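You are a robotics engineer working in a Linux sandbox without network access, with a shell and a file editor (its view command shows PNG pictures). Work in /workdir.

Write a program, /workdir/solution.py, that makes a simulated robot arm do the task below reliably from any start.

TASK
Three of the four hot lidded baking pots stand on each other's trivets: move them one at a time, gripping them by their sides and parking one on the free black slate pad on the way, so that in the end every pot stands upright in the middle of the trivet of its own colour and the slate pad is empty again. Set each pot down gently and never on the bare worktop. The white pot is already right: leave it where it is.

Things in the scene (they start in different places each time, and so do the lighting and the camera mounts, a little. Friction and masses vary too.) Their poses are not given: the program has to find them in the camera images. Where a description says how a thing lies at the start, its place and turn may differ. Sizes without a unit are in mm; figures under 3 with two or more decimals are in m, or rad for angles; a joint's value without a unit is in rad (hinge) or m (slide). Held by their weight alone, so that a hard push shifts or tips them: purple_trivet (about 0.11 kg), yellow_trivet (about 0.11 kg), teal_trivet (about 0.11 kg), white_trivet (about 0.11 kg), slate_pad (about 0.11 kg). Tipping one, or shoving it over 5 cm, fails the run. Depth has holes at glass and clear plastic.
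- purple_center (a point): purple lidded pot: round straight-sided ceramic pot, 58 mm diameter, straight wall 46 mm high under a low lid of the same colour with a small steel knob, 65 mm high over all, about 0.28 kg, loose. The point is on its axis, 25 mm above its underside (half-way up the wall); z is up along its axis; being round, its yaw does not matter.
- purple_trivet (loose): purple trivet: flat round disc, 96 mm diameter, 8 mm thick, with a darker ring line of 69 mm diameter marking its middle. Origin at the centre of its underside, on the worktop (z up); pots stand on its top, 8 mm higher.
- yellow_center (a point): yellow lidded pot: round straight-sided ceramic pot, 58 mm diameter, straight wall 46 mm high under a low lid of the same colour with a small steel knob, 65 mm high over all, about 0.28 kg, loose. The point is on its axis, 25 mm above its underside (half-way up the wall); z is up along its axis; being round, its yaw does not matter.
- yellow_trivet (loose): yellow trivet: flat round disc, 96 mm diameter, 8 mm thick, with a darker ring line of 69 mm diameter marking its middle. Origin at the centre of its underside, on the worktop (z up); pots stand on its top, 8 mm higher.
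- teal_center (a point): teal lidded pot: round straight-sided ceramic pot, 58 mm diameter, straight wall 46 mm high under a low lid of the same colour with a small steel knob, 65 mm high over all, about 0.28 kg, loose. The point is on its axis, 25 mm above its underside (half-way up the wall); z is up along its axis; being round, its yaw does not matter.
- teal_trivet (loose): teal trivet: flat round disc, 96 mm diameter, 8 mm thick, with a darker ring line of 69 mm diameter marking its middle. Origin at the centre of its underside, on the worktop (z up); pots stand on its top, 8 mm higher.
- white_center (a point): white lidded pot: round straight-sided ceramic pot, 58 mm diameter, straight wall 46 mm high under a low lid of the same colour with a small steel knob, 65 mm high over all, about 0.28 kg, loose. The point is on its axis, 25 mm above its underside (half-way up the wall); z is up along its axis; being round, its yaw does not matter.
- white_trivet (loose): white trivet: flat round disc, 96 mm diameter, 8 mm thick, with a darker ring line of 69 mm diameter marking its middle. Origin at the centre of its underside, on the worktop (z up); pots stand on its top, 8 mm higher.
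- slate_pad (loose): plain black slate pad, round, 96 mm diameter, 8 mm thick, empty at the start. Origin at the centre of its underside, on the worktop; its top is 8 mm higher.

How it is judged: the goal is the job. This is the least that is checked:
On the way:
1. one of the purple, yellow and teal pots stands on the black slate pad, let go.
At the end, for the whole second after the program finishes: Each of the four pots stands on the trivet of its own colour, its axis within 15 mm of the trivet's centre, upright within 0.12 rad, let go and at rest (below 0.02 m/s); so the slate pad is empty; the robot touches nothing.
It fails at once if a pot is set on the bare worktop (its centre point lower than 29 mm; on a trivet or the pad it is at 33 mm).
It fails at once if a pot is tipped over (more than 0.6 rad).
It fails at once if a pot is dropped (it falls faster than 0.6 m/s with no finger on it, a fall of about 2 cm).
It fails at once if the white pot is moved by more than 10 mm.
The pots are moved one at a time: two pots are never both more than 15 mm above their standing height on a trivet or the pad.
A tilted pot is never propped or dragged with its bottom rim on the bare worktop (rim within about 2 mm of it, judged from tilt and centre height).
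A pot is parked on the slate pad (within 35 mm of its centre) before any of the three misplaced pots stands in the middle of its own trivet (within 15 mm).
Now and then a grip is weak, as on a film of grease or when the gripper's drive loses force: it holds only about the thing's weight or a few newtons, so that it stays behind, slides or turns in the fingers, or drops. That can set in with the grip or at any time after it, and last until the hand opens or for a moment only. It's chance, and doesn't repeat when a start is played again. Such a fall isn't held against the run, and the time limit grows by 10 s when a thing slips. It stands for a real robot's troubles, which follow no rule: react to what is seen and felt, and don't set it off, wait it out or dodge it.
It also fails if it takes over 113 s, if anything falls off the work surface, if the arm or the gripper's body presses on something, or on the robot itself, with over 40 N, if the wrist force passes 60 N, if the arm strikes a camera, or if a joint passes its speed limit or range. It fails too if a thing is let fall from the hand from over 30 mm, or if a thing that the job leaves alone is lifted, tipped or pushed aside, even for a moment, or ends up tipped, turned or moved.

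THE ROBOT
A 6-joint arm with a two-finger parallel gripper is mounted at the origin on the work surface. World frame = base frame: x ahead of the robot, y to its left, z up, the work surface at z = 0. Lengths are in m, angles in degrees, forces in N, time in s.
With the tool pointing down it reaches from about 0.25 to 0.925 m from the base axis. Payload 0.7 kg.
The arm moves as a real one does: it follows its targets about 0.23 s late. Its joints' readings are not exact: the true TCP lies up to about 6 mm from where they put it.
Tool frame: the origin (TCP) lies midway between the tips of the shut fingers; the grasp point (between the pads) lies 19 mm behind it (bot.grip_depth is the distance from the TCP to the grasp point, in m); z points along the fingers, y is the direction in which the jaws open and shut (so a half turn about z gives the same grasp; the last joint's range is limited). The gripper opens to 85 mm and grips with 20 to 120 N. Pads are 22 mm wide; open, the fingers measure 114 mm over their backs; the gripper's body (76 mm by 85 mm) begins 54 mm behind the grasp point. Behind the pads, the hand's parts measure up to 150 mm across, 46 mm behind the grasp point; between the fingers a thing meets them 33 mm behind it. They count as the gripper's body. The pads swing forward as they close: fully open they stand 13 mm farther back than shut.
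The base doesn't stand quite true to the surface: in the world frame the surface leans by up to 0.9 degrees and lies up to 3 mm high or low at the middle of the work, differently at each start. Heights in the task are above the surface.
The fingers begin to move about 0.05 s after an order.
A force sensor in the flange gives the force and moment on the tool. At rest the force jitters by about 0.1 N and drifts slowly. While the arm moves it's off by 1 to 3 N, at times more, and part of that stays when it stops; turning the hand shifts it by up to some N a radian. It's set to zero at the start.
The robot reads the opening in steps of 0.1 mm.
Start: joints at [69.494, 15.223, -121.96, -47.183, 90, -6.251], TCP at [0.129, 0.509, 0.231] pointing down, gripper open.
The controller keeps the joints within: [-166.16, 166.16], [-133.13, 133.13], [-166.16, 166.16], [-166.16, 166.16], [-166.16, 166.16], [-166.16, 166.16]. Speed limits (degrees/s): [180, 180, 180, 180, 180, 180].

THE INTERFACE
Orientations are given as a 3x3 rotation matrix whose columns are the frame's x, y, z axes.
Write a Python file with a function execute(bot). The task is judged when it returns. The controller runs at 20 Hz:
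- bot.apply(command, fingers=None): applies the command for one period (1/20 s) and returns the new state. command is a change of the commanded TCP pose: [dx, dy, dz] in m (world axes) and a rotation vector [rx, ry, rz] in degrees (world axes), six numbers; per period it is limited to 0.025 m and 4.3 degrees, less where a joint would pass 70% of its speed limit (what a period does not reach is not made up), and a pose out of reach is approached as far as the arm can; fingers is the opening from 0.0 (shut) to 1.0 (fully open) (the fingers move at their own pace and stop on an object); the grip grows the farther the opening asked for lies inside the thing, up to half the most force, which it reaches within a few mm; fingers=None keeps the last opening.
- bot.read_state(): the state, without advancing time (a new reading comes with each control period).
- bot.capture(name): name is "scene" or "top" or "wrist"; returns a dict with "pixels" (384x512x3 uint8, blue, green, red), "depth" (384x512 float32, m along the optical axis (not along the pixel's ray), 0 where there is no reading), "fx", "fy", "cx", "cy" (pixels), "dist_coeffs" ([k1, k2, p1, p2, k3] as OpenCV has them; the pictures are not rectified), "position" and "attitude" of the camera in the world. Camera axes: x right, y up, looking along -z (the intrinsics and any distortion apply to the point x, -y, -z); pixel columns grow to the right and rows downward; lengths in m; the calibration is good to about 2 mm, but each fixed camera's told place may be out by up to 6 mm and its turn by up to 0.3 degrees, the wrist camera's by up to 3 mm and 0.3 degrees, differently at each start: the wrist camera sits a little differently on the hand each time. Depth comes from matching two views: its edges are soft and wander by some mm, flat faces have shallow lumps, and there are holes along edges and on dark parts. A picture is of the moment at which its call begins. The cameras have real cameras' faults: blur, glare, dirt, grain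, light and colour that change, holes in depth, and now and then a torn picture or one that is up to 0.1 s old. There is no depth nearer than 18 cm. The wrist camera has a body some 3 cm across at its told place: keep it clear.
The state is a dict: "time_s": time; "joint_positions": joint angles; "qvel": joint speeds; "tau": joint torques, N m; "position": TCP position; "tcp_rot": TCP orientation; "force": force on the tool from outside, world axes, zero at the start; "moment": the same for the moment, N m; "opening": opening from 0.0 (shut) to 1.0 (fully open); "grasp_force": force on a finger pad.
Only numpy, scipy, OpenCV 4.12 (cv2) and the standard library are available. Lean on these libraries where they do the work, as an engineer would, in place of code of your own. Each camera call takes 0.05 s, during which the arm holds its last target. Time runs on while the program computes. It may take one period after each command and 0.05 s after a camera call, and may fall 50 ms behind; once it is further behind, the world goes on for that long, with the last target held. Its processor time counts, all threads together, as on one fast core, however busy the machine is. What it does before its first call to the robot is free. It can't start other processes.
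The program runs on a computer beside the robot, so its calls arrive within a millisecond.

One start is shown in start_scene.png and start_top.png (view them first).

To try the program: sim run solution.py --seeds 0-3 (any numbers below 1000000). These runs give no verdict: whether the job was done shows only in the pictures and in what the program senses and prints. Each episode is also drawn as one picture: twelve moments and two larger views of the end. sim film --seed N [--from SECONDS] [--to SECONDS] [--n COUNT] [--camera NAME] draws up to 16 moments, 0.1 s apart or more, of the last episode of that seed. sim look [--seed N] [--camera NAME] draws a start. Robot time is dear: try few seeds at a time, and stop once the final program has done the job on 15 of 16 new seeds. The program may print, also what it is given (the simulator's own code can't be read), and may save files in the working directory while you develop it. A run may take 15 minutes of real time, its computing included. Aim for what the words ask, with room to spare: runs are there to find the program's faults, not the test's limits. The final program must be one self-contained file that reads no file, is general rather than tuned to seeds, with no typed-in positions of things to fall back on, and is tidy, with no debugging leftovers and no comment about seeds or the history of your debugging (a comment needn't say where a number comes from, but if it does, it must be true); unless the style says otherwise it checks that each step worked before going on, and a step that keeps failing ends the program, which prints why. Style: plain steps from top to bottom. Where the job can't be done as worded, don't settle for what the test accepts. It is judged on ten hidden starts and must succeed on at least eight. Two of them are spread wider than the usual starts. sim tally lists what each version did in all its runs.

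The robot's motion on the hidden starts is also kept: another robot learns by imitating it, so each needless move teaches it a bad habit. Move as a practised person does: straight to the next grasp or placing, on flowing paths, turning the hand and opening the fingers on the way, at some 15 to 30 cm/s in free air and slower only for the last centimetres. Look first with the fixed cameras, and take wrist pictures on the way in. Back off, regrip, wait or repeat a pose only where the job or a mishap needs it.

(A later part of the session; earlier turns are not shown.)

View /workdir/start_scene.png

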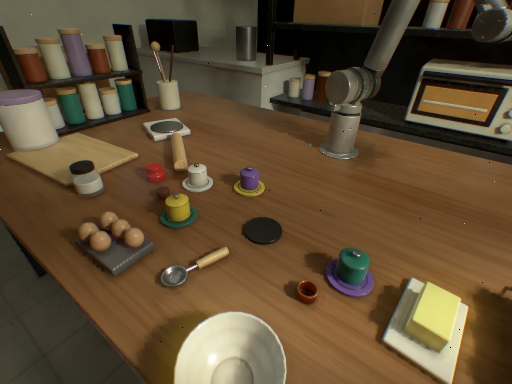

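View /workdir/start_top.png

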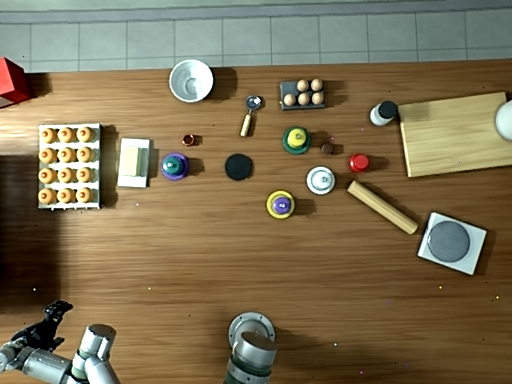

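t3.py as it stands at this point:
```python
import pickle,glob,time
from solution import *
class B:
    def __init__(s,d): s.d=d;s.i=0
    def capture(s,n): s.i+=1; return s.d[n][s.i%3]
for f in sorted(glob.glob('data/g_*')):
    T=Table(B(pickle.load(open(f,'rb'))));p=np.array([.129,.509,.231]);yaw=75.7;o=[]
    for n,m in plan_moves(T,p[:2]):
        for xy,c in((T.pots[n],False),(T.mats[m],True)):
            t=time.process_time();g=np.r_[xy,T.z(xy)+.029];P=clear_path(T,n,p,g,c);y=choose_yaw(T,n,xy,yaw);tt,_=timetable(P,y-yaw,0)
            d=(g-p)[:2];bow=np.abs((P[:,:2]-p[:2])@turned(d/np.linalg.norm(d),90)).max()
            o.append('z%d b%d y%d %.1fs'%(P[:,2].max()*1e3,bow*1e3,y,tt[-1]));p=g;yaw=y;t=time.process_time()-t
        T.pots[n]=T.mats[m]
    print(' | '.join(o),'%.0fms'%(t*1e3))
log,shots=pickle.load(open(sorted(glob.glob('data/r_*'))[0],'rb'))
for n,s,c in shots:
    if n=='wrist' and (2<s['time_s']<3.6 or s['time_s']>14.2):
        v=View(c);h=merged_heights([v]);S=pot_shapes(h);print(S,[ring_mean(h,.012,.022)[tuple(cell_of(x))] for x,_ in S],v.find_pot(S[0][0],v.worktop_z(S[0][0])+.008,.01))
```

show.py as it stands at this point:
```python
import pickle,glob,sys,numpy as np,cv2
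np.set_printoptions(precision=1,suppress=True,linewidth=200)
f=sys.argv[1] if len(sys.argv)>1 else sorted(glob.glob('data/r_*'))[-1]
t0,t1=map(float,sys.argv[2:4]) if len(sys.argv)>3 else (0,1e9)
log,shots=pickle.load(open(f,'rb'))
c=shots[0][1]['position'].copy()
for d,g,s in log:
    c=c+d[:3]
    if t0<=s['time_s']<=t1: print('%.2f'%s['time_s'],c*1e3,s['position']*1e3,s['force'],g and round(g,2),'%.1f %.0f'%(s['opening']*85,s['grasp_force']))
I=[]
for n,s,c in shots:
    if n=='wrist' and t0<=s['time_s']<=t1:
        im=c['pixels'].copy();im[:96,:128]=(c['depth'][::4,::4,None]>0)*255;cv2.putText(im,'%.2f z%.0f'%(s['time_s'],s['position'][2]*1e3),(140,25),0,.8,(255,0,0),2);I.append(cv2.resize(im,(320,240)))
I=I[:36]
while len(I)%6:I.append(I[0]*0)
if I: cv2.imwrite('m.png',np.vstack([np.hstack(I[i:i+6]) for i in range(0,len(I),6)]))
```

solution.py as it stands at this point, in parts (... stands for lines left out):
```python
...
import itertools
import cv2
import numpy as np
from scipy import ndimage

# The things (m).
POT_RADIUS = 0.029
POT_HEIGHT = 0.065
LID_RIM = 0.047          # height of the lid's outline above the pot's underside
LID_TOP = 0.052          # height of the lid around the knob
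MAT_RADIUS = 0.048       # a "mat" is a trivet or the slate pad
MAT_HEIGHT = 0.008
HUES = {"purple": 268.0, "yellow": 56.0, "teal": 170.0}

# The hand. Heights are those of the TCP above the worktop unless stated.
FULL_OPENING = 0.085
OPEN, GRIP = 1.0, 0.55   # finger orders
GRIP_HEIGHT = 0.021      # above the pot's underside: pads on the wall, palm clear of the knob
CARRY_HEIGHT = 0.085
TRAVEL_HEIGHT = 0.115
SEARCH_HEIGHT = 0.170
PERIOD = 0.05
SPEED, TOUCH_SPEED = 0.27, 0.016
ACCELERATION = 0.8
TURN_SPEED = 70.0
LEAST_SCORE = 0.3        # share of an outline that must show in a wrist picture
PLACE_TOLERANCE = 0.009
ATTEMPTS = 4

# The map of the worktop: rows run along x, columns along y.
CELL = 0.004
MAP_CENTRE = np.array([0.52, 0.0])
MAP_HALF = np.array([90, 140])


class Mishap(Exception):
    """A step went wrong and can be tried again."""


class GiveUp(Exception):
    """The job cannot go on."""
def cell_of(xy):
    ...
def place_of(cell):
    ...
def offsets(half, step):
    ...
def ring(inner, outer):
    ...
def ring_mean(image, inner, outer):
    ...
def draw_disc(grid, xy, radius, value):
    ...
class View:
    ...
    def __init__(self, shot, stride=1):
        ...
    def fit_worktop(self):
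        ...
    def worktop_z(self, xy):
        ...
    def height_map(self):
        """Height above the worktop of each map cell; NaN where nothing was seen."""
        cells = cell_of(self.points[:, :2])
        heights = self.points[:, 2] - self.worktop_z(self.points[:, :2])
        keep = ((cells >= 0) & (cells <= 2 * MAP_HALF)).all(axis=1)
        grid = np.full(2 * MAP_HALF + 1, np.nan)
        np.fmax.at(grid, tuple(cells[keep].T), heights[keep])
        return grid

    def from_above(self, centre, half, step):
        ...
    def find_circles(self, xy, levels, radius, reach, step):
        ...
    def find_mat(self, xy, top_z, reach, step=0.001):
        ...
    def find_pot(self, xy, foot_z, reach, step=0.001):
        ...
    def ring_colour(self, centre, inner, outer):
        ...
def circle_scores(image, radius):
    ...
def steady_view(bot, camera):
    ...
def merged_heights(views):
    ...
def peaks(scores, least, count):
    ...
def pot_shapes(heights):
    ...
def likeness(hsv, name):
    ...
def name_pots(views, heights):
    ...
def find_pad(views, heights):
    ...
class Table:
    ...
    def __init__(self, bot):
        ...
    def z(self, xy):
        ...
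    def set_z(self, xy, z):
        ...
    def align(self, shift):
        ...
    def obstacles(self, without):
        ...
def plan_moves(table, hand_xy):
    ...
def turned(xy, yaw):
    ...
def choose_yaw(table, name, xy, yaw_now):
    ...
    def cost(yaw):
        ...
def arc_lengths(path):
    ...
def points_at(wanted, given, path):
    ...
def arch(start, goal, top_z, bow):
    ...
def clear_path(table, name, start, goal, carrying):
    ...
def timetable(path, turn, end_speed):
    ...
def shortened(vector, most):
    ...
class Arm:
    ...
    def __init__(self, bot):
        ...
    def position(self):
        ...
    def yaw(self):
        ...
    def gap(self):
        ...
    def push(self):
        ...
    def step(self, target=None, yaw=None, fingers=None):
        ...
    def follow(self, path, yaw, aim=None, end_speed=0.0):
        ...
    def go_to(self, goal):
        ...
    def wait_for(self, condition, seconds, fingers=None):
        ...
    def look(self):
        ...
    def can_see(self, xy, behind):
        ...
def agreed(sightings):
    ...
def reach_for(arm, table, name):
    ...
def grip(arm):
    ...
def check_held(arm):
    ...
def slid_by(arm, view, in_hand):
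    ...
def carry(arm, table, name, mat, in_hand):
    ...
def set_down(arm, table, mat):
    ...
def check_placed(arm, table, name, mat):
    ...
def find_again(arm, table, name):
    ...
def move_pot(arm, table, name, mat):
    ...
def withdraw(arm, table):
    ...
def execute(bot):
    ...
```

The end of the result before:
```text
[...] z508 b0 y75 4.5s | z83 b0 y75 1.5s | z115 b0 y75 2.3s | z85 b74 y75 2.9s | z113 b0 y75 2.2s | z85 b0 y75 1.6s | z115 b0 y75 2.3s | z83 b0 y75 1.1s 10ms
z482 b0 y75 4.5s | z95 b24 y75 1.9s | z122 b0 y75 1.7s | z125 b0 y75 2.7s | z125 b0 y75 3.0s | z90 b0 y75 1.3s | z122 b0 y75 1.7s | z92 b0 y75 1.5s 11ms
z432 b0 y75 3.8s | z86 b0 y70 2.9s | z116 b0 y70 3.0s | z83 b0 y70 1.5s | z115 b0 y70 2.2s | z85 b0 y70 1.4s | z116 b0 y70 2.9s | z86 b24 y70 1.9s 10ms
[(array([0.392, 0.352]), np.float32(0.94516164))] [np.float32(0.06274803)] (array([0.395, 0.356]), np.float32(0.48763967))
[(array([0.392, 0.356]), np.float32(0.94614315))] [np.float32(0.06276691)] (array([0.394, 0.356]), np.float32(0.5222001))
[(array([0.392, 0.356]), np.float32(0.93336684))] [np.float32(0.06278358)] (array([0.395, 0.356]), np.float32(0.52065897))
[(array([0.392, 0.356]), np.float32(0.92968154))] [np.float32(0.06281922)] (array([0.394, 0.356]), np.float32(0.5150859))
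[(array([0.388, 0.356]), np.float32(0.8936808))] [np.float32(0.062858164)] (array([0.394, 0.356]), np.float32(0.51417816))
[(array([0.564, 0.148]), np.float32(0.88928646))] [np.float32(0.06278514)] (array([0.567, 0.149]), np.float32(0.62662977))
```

```bash
cd /workdir; python3 - <<'E'
s=open('solution.py').read()
s=s.replace("LID_TOP = 0.052 ","LID_TOP = 0.055 ")
s=s.replace("keep = ((cells >= 0) & (cells <= 2 * MAP_HALF)).all(axis=1)\n","keep = ((cells >= 0) & (cells <= 2 * MAP_HALF)).all(axis=1) & (heights < MAP_CEILING)\n")
s=s.replace("MAP_HALF = np.array([90, 140])\n","MAP_HALF = np.array([90, 140])\nMAP_CEILING = 0.16       # what is higher is the robot itself\n")
open('solution.py','w').write(s)
E
python3 t3.py | cut -c1-40|head -12; cat solution.py rec.py > dev.py; sim run dev.py --seeds 1-2; cat $(ls data/r_*txt | tail -1)
```

```text
z231 b0 y75 1.9s | z91 b0 y75 1.7s | z11
z231 b0 y75 1.8s | z86 b74 y75 2.9s | z1
z231 b0 y75 2.2s | z87 b49 y75 1.9s | z1
z231 b0 y75 2.3s | z112 b0 y75 2.3s | z1
z231 b0 y75 2.1s | z81 b0 y75 1.7s | z11
z231 b0 y75 3.1s | z91 b0 y75 1.3s | z12
z231 b0 y75 2.5s | z86 b24 y75 2.0s | z1
z231 b0 y75 2.9s | z89 b74 y75 1.9s | z1
z231 b0 y75 3.0s | z88 b0 y75 2.0s | z11
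z231 b0 y75 2.1s | z83 b0 y75 1.5s | z11
z231 b0 y75 2.4s | z95 b24 y75 1.9s | z1
z231 b0 y75 2.0s | z86 b0 y70 2.9s | z11
seed 1: ran (27.52 s, 0.12 s of it while the program computed)
  peaks (forces smoothed over 0.04 s; joint_speed as a share of its limit): {'wrist_N': 14.06, 'joint_speed': 0.23}
  printed:
    The purple pot stands on the slate mat, 4 mm from its middle.
    The yellow pot stands on the yellow mat, 1 mm from its middle.
    The teal pot stands on the teal mat, 2 mm from its middle.
    Moving the purple pot: the pot slipped out of the fingers.
    The purple pot stands on the purple mat, 1 mm from its middle.
    /workdir/data/r_1799217628536.pkl
seed 2: ran (24.34 s, 0.09 s of it while the program computed)
  peaks (forces smoothed over 0.04 s; joint_speed as a share of its limit): {'wrist_N': 13.25, 'joint_speed': 0.32}
  printed:
    The yellow pot stands on the slate mat, 1 mm from its middle.
    The teal pot stands on the teal mat, 1 mm from its middle.
    The purple pot stands on the purple mat, 1 mm from its middle.
    The yellow pot stands on the yellow mat, 1 mm from its middle.
    /workdir/data/r_1799217619016.pkl
seed 1 drawn, picture: /workdir/pics/film_15_1.png
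seed 2 drawn, picture: /workdir/pics/film_15_2.png
2 run
2.22 pot reach 24 d [ -2. -12.] at [502. 264.] z 4.7 score 0.38 camz 139
2.22 mat reach 22 d [ -3. -10.] at [501. 260.] z 4.7 score 0.64 camz 139
2.32 pot reach 24 d [ -2. -13.] at [502. 263.] z 4.8 score 0.37 camz 130
2.32 mat reach 22 d [ -3. -10.] at [501. 260.] z 4.8 score 0.62 camz 130
3.32 pot reach 6 d [-1.  3.] at [502. 267.] z 7.4 score 0.55 camz 29
5.42 mat reach 12 d [3. 2.] at [ 544. -104.] z 4.8 score 0.46 camz 95
   slid 3
5.52 mat reach 12 d [3. 3.] at [ 544. -103.] z 4.8 score 0.49 camz 79
   slid 3
6.42 pot reach 18 d [ 0. -4.] at [ 544. -107.] z 4.8 score 0.61 camz 27
7.57 pot reach 24 d [-1.  2.] at [540.  88.] z 4.7 score 0.54 camz 114
7.57 mat reach 22 d [8. 9.] at [539.  95.] z 4.7 score 0.41 camz 114
7.67 pot reach 24 d [1. 4.] at [542.  90.] z 4.6 score 0.60 camz 114
7.67 mat reach 22 d [8. 5.] at [539.  91.] z 4.6 score 0.77 camz 114
7.77 pot reach 24 d [0. 3.] at [541.  89.] z 4.7 score 0.65 camz 110
7.77 mat reach 22 d [9. 5.] at [540.  91.] z 4.7 score 0.80 camz 110
8.72 pot reach 6 d [-2. -2.] at [541.  87.] z 7.0 score 0.50 camz 28
9.72 mat reach 12 d [-2.  1.] at [499. 261.] z 4.9 score 0.69 camz 80
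   slid 6
9.82 mat reach 12 d [-1.  1.] at [500. 261.] z 4.9 score 0.77 camz 79
   slid 3
9.92 mat reach 12 d [-1.  1.] at [500. 261.] z 4.9 score 0.63 camz 72
   slid 6
10.97 pot reach 18 d [0. 1.] at [500. 262.] z 4.9 score 0.49 camz 27
13.52 pot reach 24 d [4. 1.] at [ 533. -253.] z 4.9 score 0.45 camz 106
13.52 mat reach 22 d [0. 2.] at [ 531. -256.] z 4.9 score 0.74 camz 106
13.62 pot reach 24 d [4. 1.] at [ 533. -253.] z 5.0 score 0.52 camz 94
13.62 mat reach 22 d [-1.  2.] at [ 530. -256.] z 5.0 score 0.76 camz 94
14.42 pot reach 6 d [-1.  2.] at [ 534. -251.] z 7.5 score 0.48 camz 29
16.17 mat reach 12 d [-1.  1.] at [539.  92.] z 4.7 score 0.63 camz 113
   slid 3
16.27 mat reach 12 d [-1.  1.] at [539.  92.] z 4.6 score 0.58 camz 111
   slid 3
17.42 pot reach 18 d [ 0. -2.] at [539.  90.] z 4.6 score 0.50 camz 27
18.77 pot reach 24 d [ 0. -6.] at [ 544. -113.] z 4.8 score 0.56 camz 105
18.77 mat reach 22 d [ 0. -7.] at [ 544. -110.] z 4.8 score 0.59 camz 105
18.87 pot reach 24 d [ 0. -4.] at [ 544. -111.] z 4.7 score 0.53 camz 94
18.87 mat reach 22 d [-1. -4.] at [ 543. -107.] z 4.7 score 0.63 camz 94
19.72 pot reach 6 d [-1.  4.] at [ 544. -107.] z 6.9 score 0.53 camz 28
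19.72 pot reach 10 d [2. 1.] at [ 542. -107.] z 4.0 score 0.70 camz 168
21.62 pot reach 24 d [ 1. -1.] at [ 543. -108.] z 4.0 score 0.70 camz 167
21.62 mat reach 22 d [0. 0.] at [ 544. -103.] z 4.8 score 0.76 camz 167
21.72 pot reach 24 d [ 1. -1.] at [ 543. -108.] z 4.1 score 0.70 camz 167
21.72 mat reach 22 d [0. 0.] at [ 544. -103.] z 4.9 score 0.76 camz 167
22.97 pot reach 6 d [-2.  1.] at [ 542. -107.] z 6.7 score 0.53 camz 28
24.17 mat reach 12 d [1. 0.] at [ 531. -256.] z 5.0 score 0.51 camz 56
   slid 6
24.27 mat reach 12 d [1. 0.] at [ 531. -256.] z 5.0 score 0.54 camz 44
   slid 6
25.32 pot reach 18 d [ 1. -1.] at [ 532. -257.] z 5.0 score 0.50 camz 26
```

View /workdir/pics/film_15_1.png

```bash
cd /workdir; cat data/r_1799217619016.txt; python3 show.py data/r_1799217628536.pkl 18.6 25.6
```

View /workdir/m.png

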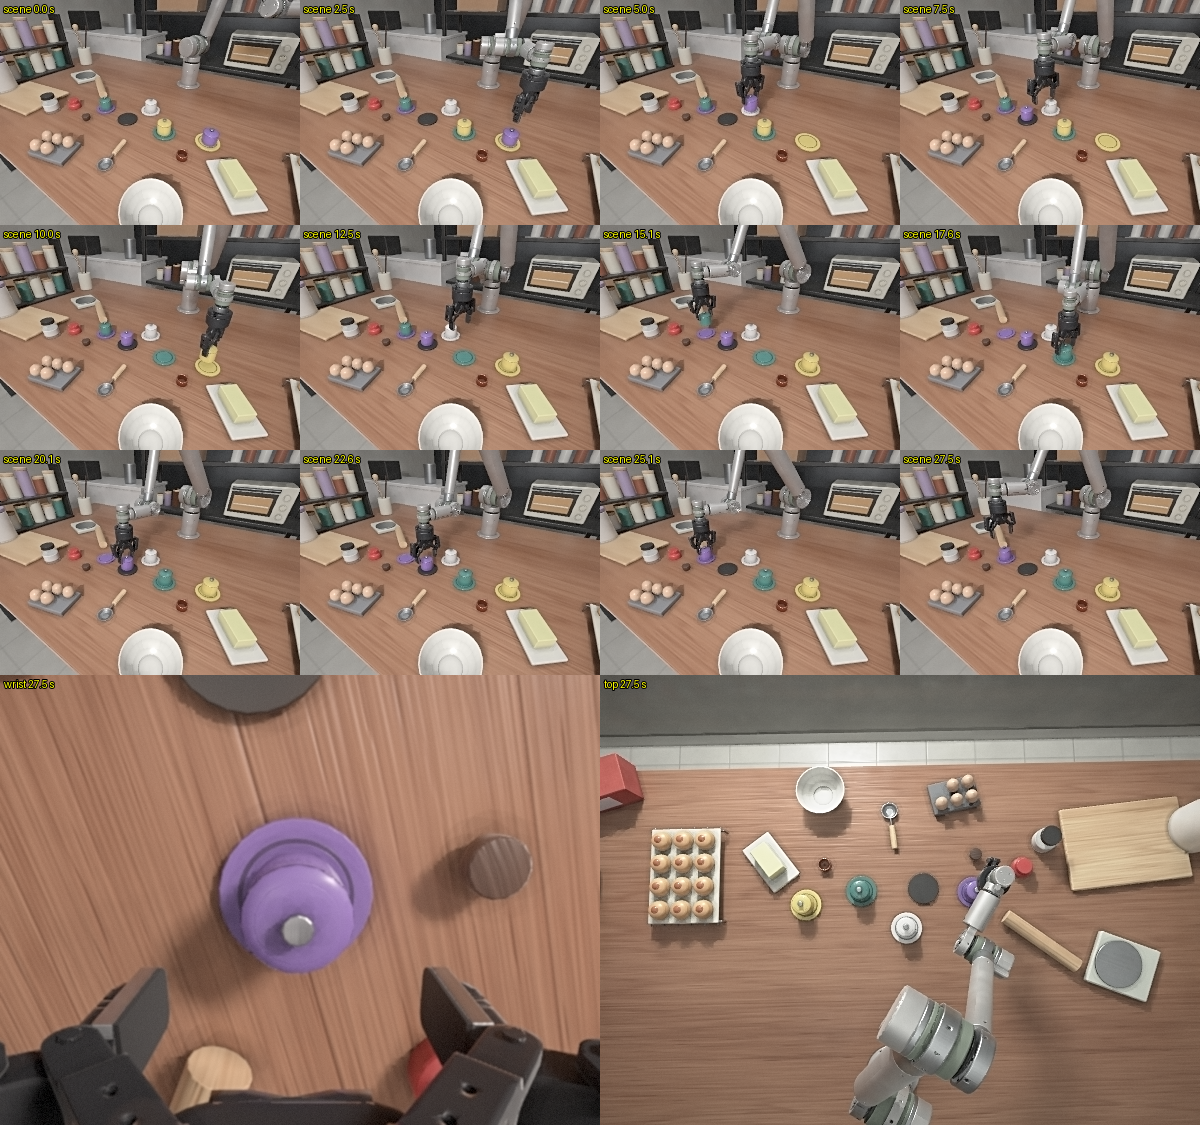

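```text
1.64 pot reach 24 d [-11. -10.] at [337. 306.] z 8.5 score 0.48 camz 151
1.64 mat reach 22 d [-8.  1.] at [336. 307.] z 8.5 score 0.56 camz 151
1.74 pot reach 24 d [-11. -10.] at [337. 306.] z 8.3 score 0.56 camz 139
1.74 mat reach 22 d [-8.  0.] at [336. 306.] z 8.3 score 0.61 camz 139
2.74 pot reach 6 d [0. 0.] at [338. 307.] z 10.8 score 0.58 camz 32
5.44 mat reach 12 d [-1.  1.] at [ 481. -231.] z 2.4 score 0.28 camz 71
   slid 9
5.54 mat reach 12 d [-1.  0.] at [ 481. -232.] z 2.3 score 0.35 camz 57
   slid 9
6.49 pot reach 18 d [ 1. -1.] at [ 482. -233.] z 2.3 score 0.56 camz 29
7.89 pot reach 24 d [-5.  1.] at [443.  21.] z 5.5 score 0.46 camz 112
7.89 mat reach 22 d [-2. -1.] at [440.  23.] z 5.5 score 0.51 camz 112
7.99 pot reach 24 d [-5.  2.] at [443.  22.] z 5.5 score 0.50 camz 111
7.99 mat reach 22 d [-2.  0.] at [440.  24.] z 5.5 score 0.75 camz 111
8.99 pot reach 6 d [-1. -3.] at [444.  19.] z 7.8 score 0.38 camz 29
10.44 mat reach 12 d [-2.  7.] at [334. 313.] z 7.9 score 0.54 camz 83
   slid 6
10.54 mat reach 12 d [-2.  4.] at [334. 310.] z 7.9 score 0.66 camz 82
   slid 6
10.64 mat reach 12 d [-1.  3.] at [335. 309.] z 7.9 score 0.61 camz 77
   slid 6
11.74 pot reach 18 d [1. 1.] at [336. 310.] z 7.9 score 0.47 camz 30
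14.14 pot reach 24 d [-3.  1.] at [633. -83.] z 3.8 score 0.55 camz 115
14.14 mat reach 22 d [-3.  0.] at [635. -78.] z 3.8 score 0.65 camz 115
14.24 pot reach 24 d [-3.  1.] at [633. -83.] z 3.8 score 0.54 camz 108
14.24 mat reach 22 d [-3. -1.] at [635. -79.] z 3.8 score 0.66 camz 108
15.14 pot reach 6 d [0. 0.] at [634. -83.] z 6.1 score 0.47 camz 27
16.29 mat reach 12 d [-3. -2.] at [437.  22.] z 5.6 score 0.66 camz 79
   slid 6
16.39 mat reach 12 d [ 0. -2.] at [440.  22.] z 5.5 score 0.53 camz 76
   slid 3
16.49 mat reach 12 d [ 1. -3.] at [441.  21.] z 5.4 score 0.52 camz 72
   slid 3
17.39 pot reach 18 d [ 1. -1.] at [442.  20.] z 5.4 score 0.51 camz 27
18.99 pot reach 24 d [0. 1.] at [ 482. -232.] z 2.4 score 0.52 camz 104
18.99 mat reach 22 d [0. 0.] at [ 481. -232.] z 2.4 score 0.46 camz 104
19.09 pot reach 24 d [ 1. -3.] at [ 483. -236.] z 2.3 score 0.44 camz 91
19.09 mat reach 22 d [ 1. -5.] at [ 482. -237.] z 2.3 score 0.47 camz 91
19.19 pot reach 24 d [0. 1.] at [ 482. -232.] z 2.4 score 0.48 camz 76
19.19 mat reach 22 d [0. 0.] at [ 481. -232.] z 2.4 score 0.53 camz 76
19.89 pot reach 6 d [ 0. -1.] at [ 483. -233.] z 4.5 score 0.51 camz 26
21.04 mat reach 12 d [1. 2.] at [636. -77.] z 3.7 score 0.59 camz 84
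   slid 3
21.14 mat reach 12 d [2. 3.] at [637. -76.] z 3.7 score 0.69 camz 80
   slid 3
22.14 pot reach 18 d [ 0. -1.] at [637. -77.] z 3.8 score 0.51 camz 2618.62 [543.7 -93.5  97.7] [540.7 -31.5 110.2] [0.2 0.7 0.5] None 85.0 0
18.67 [ 543.9 -100.8   90.7] [541.3 -44.7 110. ] [0.7 0.  0.9] None 85.0 0
18.72 [ 544.  -105.2   82.5] [541.5 -57.3 108. ] [ 0.1 -0.9  0.5] None 85.0 0
18.77 [ 544.  -107.    72.7] [542.  -68.8 104.7] [-0.2  0.6  1. ] None 85.0 0
18.87 [ 544.  -110.9   51. ] [542.4 -86.3  93.7] [ 0.2 -0.5  1.2] None 85.0 0
18.97 [ 544.  -111.    34.9] [542.7 -96.2  79.9] [0.2 0.2 0.6] None 85.0 0
19.02 [ 544.  -111.    29.9] [542.8 -99.4  71.6] [-0.3 -0.   0.5] None 85.0 0
19.07 [ 544.  -111.    27.5] [ 543.1 -101.8   63. ] [-0.3 -0.4  0.3] None 85.0 0
19.12 [ 544.  -111.    25.8] [ 543.  -103.3   54. ] [-0.2 -0.2 -0.4] None 85.0 0
19.17 [ 544.  -111.    25.7] [ 542.7 -104.1   46. ] [-0.3 -0.7  0. ] None 85.0 0
19.22 [ 544.  -111.    25.7] [ 542.5 -104.7   39.8] [ 0.4  0.1 -0.2] None 85.0 0
19.27 [ 544.  -111.    25.7] [ 542.3 -105.3   35.2] [ 0.5  0.  -0.5] None 85.0 0
19.32 [ 544.  -111.    25.7] [ 542.4 -106.1   32.1] [ 0.4  0.3 -0.2] None 85.0 0
19.37 [ 544.  -111.    25.7] [ 542.8 -107.    30.2] [ 0.5  0.1 -0.1] None 85.0 0
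19.42 [ 544.  -111.    25.7] [ 543.3 -107.9   29.1] [ 0.3  0.2 -0. ] None 85.0 0
19.47 [ 544.  -111.    25.7] [ 543.6 -108.6   28.4] [ 0.  -0.1  0.2] 0.55 85.0 0
19.52 [ 544.  -111.    25.7] [ 543.8 -109.2   27.9] [0.1 0.1 0.3] 0.55 79.4 0
19.57 [ 544.  -111.    25.7] [ 543.9 -109.6   27.5] [0.1 0.1 0.2] 0.55 72.8 0
19.62 [ 544.  -111.    25.7] [ 544.  -110.    27.2] [-0.1  0.3  0.3] 0.55 65.9 0
19.67 [ 544.  -111.    25.7] [ 544.2 -110.3   27.2] [ 2.3 -0.4  1.7] 0.55 58.8 1
19.72 [ 544.  -111.    25.7] [ 545.3 -110.7   27.9] [-3.2  1.2  5.7] 0.55 55.9 64
19.82 [ 544.  -111.    27.4] [ 545.4 -110.8   27.9] [-0.7  1.2  5. ] None 55.9 64
19.87 [ 544.  -111.    29.9] [ 545.4 -110.8   27.9] [-1.1  1.4  5.1] None 55.9 64
19.92 [ 544.  -111.    34.7] [ 545.4 -110.8   27.9] [-1.1  1.2  5.2] None 55.9 64
19.97 [ 544.  -111.    41.8] [ 545.  -110.7   27.6] [1.  0.3 1.6] None 57.3 12
20.02 [ 543.9 -112.1   50.6] [ 544.1 -110.4   27.4] [ 0.2  0.2 -1.5] None 57.3 10
20.07 [ 543.6 -115.8   59.3] [ 543.2 -110.2   29.1] [-0.4  0.3 -2. ] None 57.3 9
20.12 [ 543.  -122.2   66.7] [ 543.  -110.5   33.5] [ 0.4  0.9 -1.7] None 57.3 8
20.17 [ 542.2 -131.7   72.8] [ 542.8 -111.5   39.8] [-0.3  1.1 -0.7] None 57.3 5
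20.22 [ 541.1 -144.    77.2] [ 542.5 -113.6   46.9] [-1.2  1.9 -0.3] None 56.7 4
20.27 [ 540.  -157.1   79.9] [ 542.5 -117.7   54.2] [ 1.2  1.8 -0.3] None 49.5 0
20.32 [ 540.  -157.1   79.9] [ 542.6 -124.    61.1] [ 0.1  1.1 -0.1] 1.0 46.9 0
20.37 [ 540.  -157.1   81.6] [ 542.3 -132.1   67. ] [0.4 0.2 0.8] None 52.6 0
20.42 [ 540.  -157.1   84. ] [ 541.9 -140.    71.6] [ 0.5  0.1 -0.2] None 59.9 0
20.47 [ 540.  -157.1   88.9] [ 541.2 -146.1   74.9] [ 0.5 -0.6 -0.3] None 67.1 0
20.52 [ 540.  -157.1   95.9] [ 540.6 -150.2   77.5] [0.1 0.1 0.4] None 73.9 0
20.57 [ 540.  -157.1  104.9] [ 540.  -152.7   80.3] [ 0.2 -0.4 -0.5] None 80.4 0
20.62 [ 540.  -157.1  115.9] [ 539.6 -154.2   83.9] [-0.3 -0.5 -1. ] None 84.8 0
20.67 [ 540.  -157.1  128.8] [ 539.4 -155.    89. ] [-0.1  0.  -0.7] None 85.0 0
20.72 [ 540.  -156.2  141.6] [ 539.4 -155.5   95.6] [ 0.3 -0.1 -0.6] None 85.0 0
20.77 [ 540.2 -153.7  152.2] [ 539.4 -155.9  103.9] [ 0.  -0.1 -1. ] None 85.0 0
20.82 [ 540.4 -149.6  160. ] [ 539.6 -156.   113.7] [ 0.   0.1 -1.1] None 85.0 0
20.87 [ 540.7 -144.   164.7] [ 539.9 -156.1  124.5] [-0.1 -0.7 -0.7] None 85.0 0
20.92 [ 541.2 -137.   166.7] [ 540.  -156.1  135.1] [-0.6 -1.1 -0.2] None 85.0 0
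20.97 [ 541.6 -128.6  166.7] [ 540.1 -155.   144.7] [ 0.1 -0.9  0.4] None 85.0 0
21.02 [ 542.  -121.9  166.7] [ 540.4 -152.   152.4] [ 0.2 -0.8  0.9] None 85.0 0
21.07 [ 542.3 -117.2  166.7] [ 540.7 -147.3  158. ] [-0.1 -0.9  1. ] None 85.0 0
21.12 [ 542.4 -115.1  166.7] [ 541.2 -141.2  161.7] [-0.2  0.   0.3] None 85.0 0
21.17 [ 542.5 -113.6  166.7] [ 542.1 -134.8  164.2] [ 0.3  0.1 -0.2] None 85.0 0
21.22 [ 542.5 -113.6  166.7] [ 543.1 -129.   165.9] [-0.3  0.2  0.2] None 85.0 0
21.27 [ 542.5 -113.6  166.7] [ 544.  -124.3  167. ] [ 0.2  1.  -0.2] None 85.0 0
21.32 [ 542.5 -113.6  166.7] [ 544.6 -120.8  167.7] [-0.1  0.   0.7] None 85.0 0
21.37 [ 542.5 -113.6  166.7] [ 544.5 -118.2  167.8] [0.3 0.  0.3] None 85.0 0
21.42 [ 542.5 -113.6  166.7] [ 544.1 -116.5  167.6] [0.3 0.3 0.5] None 85.0 0
21.62 [ 542.5 -113.4  165. ] [ 543.1 -114.1  167.3] [0.1 0.1 0.4] None 85.0 0
21.72 [ 543.4 -113.6  157.8] [ 542.8 -113.7  167. ] [ 0.2 -0.1  0.3] None 85.0 0
21.82 [ 543.3 -111.6  142. ] [ 542.6 -113.4  166.7] [0.5 0.4 0.9] None 85.0 0
21.87 [ 543.2 -110.4  131.1] [ 543.3 -113.5  165.8] [-0.2 -0.3  1.7] None 85.0 0
21.92 [ 543.1 -109.4  118.2] [ 544.2 -113.3  162.4] [-0.6 -0.1  1.9] None 85.0 0
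21.97 [ 543.  -108.6  104.7] [ 544.6 -112.7  155.7] [-0.3 -0.   0.8] None 85.0 0
22.02 [ 543.  -108.2   91.2] [ 544.7 -111.9  146.8] [-0.3  0.2  0.9] None 85.0 0
22.07 [ 543.  -108.    77.7] [ 544.7 -111.1  136.4] [1.4 0.1 0.9] None 85.0 0
22.12 [ 543.  -108.    64.5] [ 544.8 -110.3  124.9] [0.5 0.8 0.1] None 85.0 0
22.17 [ 543.  -108.    52.9] [ 544.9 -109.7  112.6] [0.5 0.9 0.5] None 85.0 0
22.22 [ 543.  -108.    43.4] [ 545.  -109.2   99.9] [0.8 0.6 0.9] None 85.0 0
22.27 [ 543.  -108.    35.9] [ 544.9 -108.9   87.1] [1.2 0.4 0.1] None 85.0 0
22.32 [ 543.  -108.    30.3] [ 544.7 -108.6   74.9] [ 0.6 -0.5  0.1] None 85.0 0
22.37 [ 543.  -108.    27.2] [ 544.4 -108.4   63.7] [-0.3  0.3  0.1] None 85.0 0
22.42 [ 543.  -108.    25.5] [ 544.  -108.2   53.9] [ 0.1 -0.2 -0.5] None 85.0 0
22.47 [ 543.  -108.    25.1] [ 543.7 -108.1   45.8] [0.4 0.1 0.3] None 85.0 0
22.52 [ 543.  -108.    25.1] [ 543.4 -108.    39.6] [-0.1 -0.2  0.1] None 85.0 0
22.57 [ 543.  -108.    25.1] [ 543.3 -107.9   35.1] [ 0.3  0.7 -0.1] None 85.0 0
22.62 [ 543.  -108.    25.1] [ 543.3 -107.9   32.1] [0.2 0.3 0.2] None 85.0 0
22.67 [ 543.  -108.    25.1] [ 543.4 -107.9   30.1] [0.2 0.  0.2] None 85.0 0
22.72 [ 543.  -108.    25.1] [ 543.4 -107.9   28.9] [0.1 0.2 0.2] 0.55 85.0 0
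22.77 [ 543.  -108.    25.1] [ 543.5 -107.9   28.1] [0.4 0.2 0.6] 0.55 79.4 0
22.82 [ 543.  -108.    25.1] [ 543.5 -107.8   27.5] [0.4 0.1 0.6] 0.55 72.8 0
22.87 [ 543.  -108.    25.1] [ 543.5 -107.8   27.1] [0.5 0.3 0.6] 0.55 65.9 0
22.92 [ 543.  -108.    25.1] [ 543.7 -107.9   27.1] [0.3 0.2 1.8] 0.55 58.8 0
22.97 [ 543.  -108.    25.1] [ 544.4 -108.1   27.7] [-3.3  1.5  9.1] 0.55 55.9 64
23.07 [ 543.  -108.    26.8] [ 544.5 -108.1   27.7] [-1.4  1.2 10. ] None 55.9 64
23.12 [ 543.  -108.    29.2] [ 544.5 -108.1   27.7] [-1.4  0.9 10. ] None 55.9 64
23.17 [ 543.  -108.    34.1] [ 544.5 -108.1   27.7] [-1.4  0.9 10.1] None 55.9 64
23.22 [ 543.  -108.    41.1] [ 544.5 -108.1   27.7] [ 0.4  0.3 10.3] None 55.9 64
23.27 [ 542.9 -108.9   50. ] [ 543.7 -107.9   27.7] [ 1.2  0.2 -0.8] None 55.9 64
23.32 [ 542.7 -112.4   58.8] [ 541.9 -107.3   28.5] [-0.4  0.1 -4.1] None 55.9 64
23.37 [ 542.2 -118.5   66.3] [ 541.1 -107.1   32.1] [-0.5 -0.1 -4.3] None 55.9 64
23.42 [ 541.5 -127.9   72.5] [ 541.1 -107.1   38.2] [ 0.3  0.6 -3.3] None 55.9 64
23.47 [ 540.6 -140.2   77.2] [ 541.  -107.6   45.3] [ 0.7  1.1 -2.6] None 55.9 64
23.52 [ 539.6 -153.3   79.9] [ 540.1 -110.1   52. ] [ 0.6  1.6 -3.2] None 55.9 64
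23.57 [ 538.7 -166.7   81.4] [ 539.1 -115.3   58.3] [-0.8  1.9 -2.8] None 55.9 64
23.62 [ 537.7 -180.2   81.9] [ 538.8 -123.2   64.1] [ 0.2  1.1 -2.1] None 55.9 64
23.67 [ 536.7 -193.6   81.6] [ 538.6 -133.    68.9] [-0.4  0.9 -1.8] None 55.9 64
23.72 [ 535.7 -207.    80.6] [ 538.1 -144.2   72.4] [-0.6  0.3 -2.4] None 55.9 64
23.77 [ 534.7 -220.3   78.3] [ 537.5 -156.1   74.7] [ 0.4  0.7 -2.1] None 55.9 64
23.82 [ 533.8 -233.1   74.4] [ 536.7 -168.6   76. ] [ 0.8 -0.3 -2.5] None 55.9 64
23.87 [ 533.  -243.5   68.7] [ 536.1 -181.5   77.3] [-0.5  1.  -3.2] None 55.9 64
23.92 [ 532.5 -250.7   61.7] [ 536.  -194.7   78.4] [-0.2 -0.4 -1.6] None 55.9 64
23.97 [ 532.1 -255.2   53.4] [ 535.7 -207.4   77.6] [ 0.9  1.  -0.9] None 55.9 64
24.02 [ 532.  -256.9   44.8] [ 534.8 -218.8   74.4] [ 0.3  0.2 -1.8] None 55.9 64
24.07 [ 532.  -257.    37.9] [ 533.5 -228.2   69.2] [-0.5  0.1 -2.2] None 55.9 64
24.12 [ 532.  -257.    33.1] [ 532.9 -236.1   63. ] [ 0.3 -0.4 -1.9] None 55.9 64
24.17 [ 532.  -257.    30.6] [ 532.3 -241.6   56.2] [-0.1 -0.3 -1.7] None 55.9 64
24.27 [ 532.6 -257.    33.4] [ 531.2 -247.6   43.2] [ 0.3 -0.1 -2.6] None 55.9 64
24.37 [ 533. -257.   36.] [ 531.2 -251.1   35.9] [ 0.1  0.5 -3.6] None 55.9 64
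24.42 [ 533.  -257.    35.2] [ 531.6 -252.4   34.8] [ 0.   0.5 -3.1] None 55.9 64
24.47 [ 533.  -257.    34.4] [ 532.1 -253.4   34.8] [-0.   0.2 -2.8] None 55.9 64
24.52 [ 533.  -257.    33.6] [ 532.6 -254.4   35.3] [ 0.5  0.7 -3. ] None 55.9 64
24.57 [ 533.  -257.    32.8] [ 532.9 -255.    35.6] [ 0.   0.4 -2.7] None 55.9 64
24.62 [ 533. -257.   32.] [ 533.2 -255.6   35.7] [ 0.2  0.5 -2.6] None 55.9 64
24.67 [ 533.  -257.    31.2] [ 533.3 -255.9   35.4] [ 0.2  0.6 -2.4] None 55.9 64
24.72 [ 533.  -257.    30.4] [ 533.3 -256.2   34.8] [ 0.1  0.9 -2.3] None 55.9 64
24.77 [ 533.  -257.    29.6] [ 533.2 -256.3   34. ] [ 0.4  0.4 -2.5] None 55.9 64
24.82 [ 533.  -257.    28.8] [ 533.1 -256.4   33.1] [ 0.   0.4 -2.5] None 55.9 64
24.87 [ 533. -257.   28.] [ 533.1 -256.5   32.2] [ 0.1  0.2 -2.2] None 55.9 64
24.92 [ 533.  -257.    27.2] [ 533.1 -256.6   31.3] [ 0.1  0.5 -2.4] None 55.9 64
24.97 [ 533.  -257.    26.4] [ 533.1 -256.6   30.5] [ 0.3  0.3 -2.7] None 55.9 64
25.02 [ 533.  -257.    25.6] [ 533.1 -256.6   29.6] [ 0.4  0.1 -2.4] None 55.9 64
25.07 [ 533.  -257.    24.8] [ 533.1 -256.7   28.8] [ 0.3  0.1 -2.4] None 55.9 64
25.12 [ 533. -257.   24.] [ 533.1 -256.7   28. ] [ 0.5  0.3 -2.1] None 55.9 64
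25.17 [ 533.  -257.    23.2] [ 533.5 -257.    27.8] [-1.3  1.5  5.9] None 55.9 65
25.22 [ 533.  -257.    26.7] [ 534.1 -257.3   27.8] [-2.3  2.2 10.3] 1.0 55.9 65
25.27 [ 533.  -257.    26.7] [ 533.9 -257.2   26.8] [0.9 0.2 1.2] None 61.7 0
25.32 [ 533.  -257.    26.7] [ 533.7 -257.1   26.3] [0.3 0.6 0.3] None 68.8 0
25.42 [ 533.  -257.    28.4] [ 533.7 -257.1   26.3] [-0.1  0.5  0.3] None 82.0 0
25.47 [ 533.  -257.    30.9] [ 533.8 -257.1   26.3] [0.  0.4 0.4] None 84.9 0
25.52 [ 533.  -257.    35.8] [ 533.6 -257.    26.2] [0.2 0.5 0.3] None 85.0 0
25.57 [ 533.  -257.    42.8] [ 533.  -256.7   25.9] [ 0.2  0.4 -0.3] None 85.0 0
```

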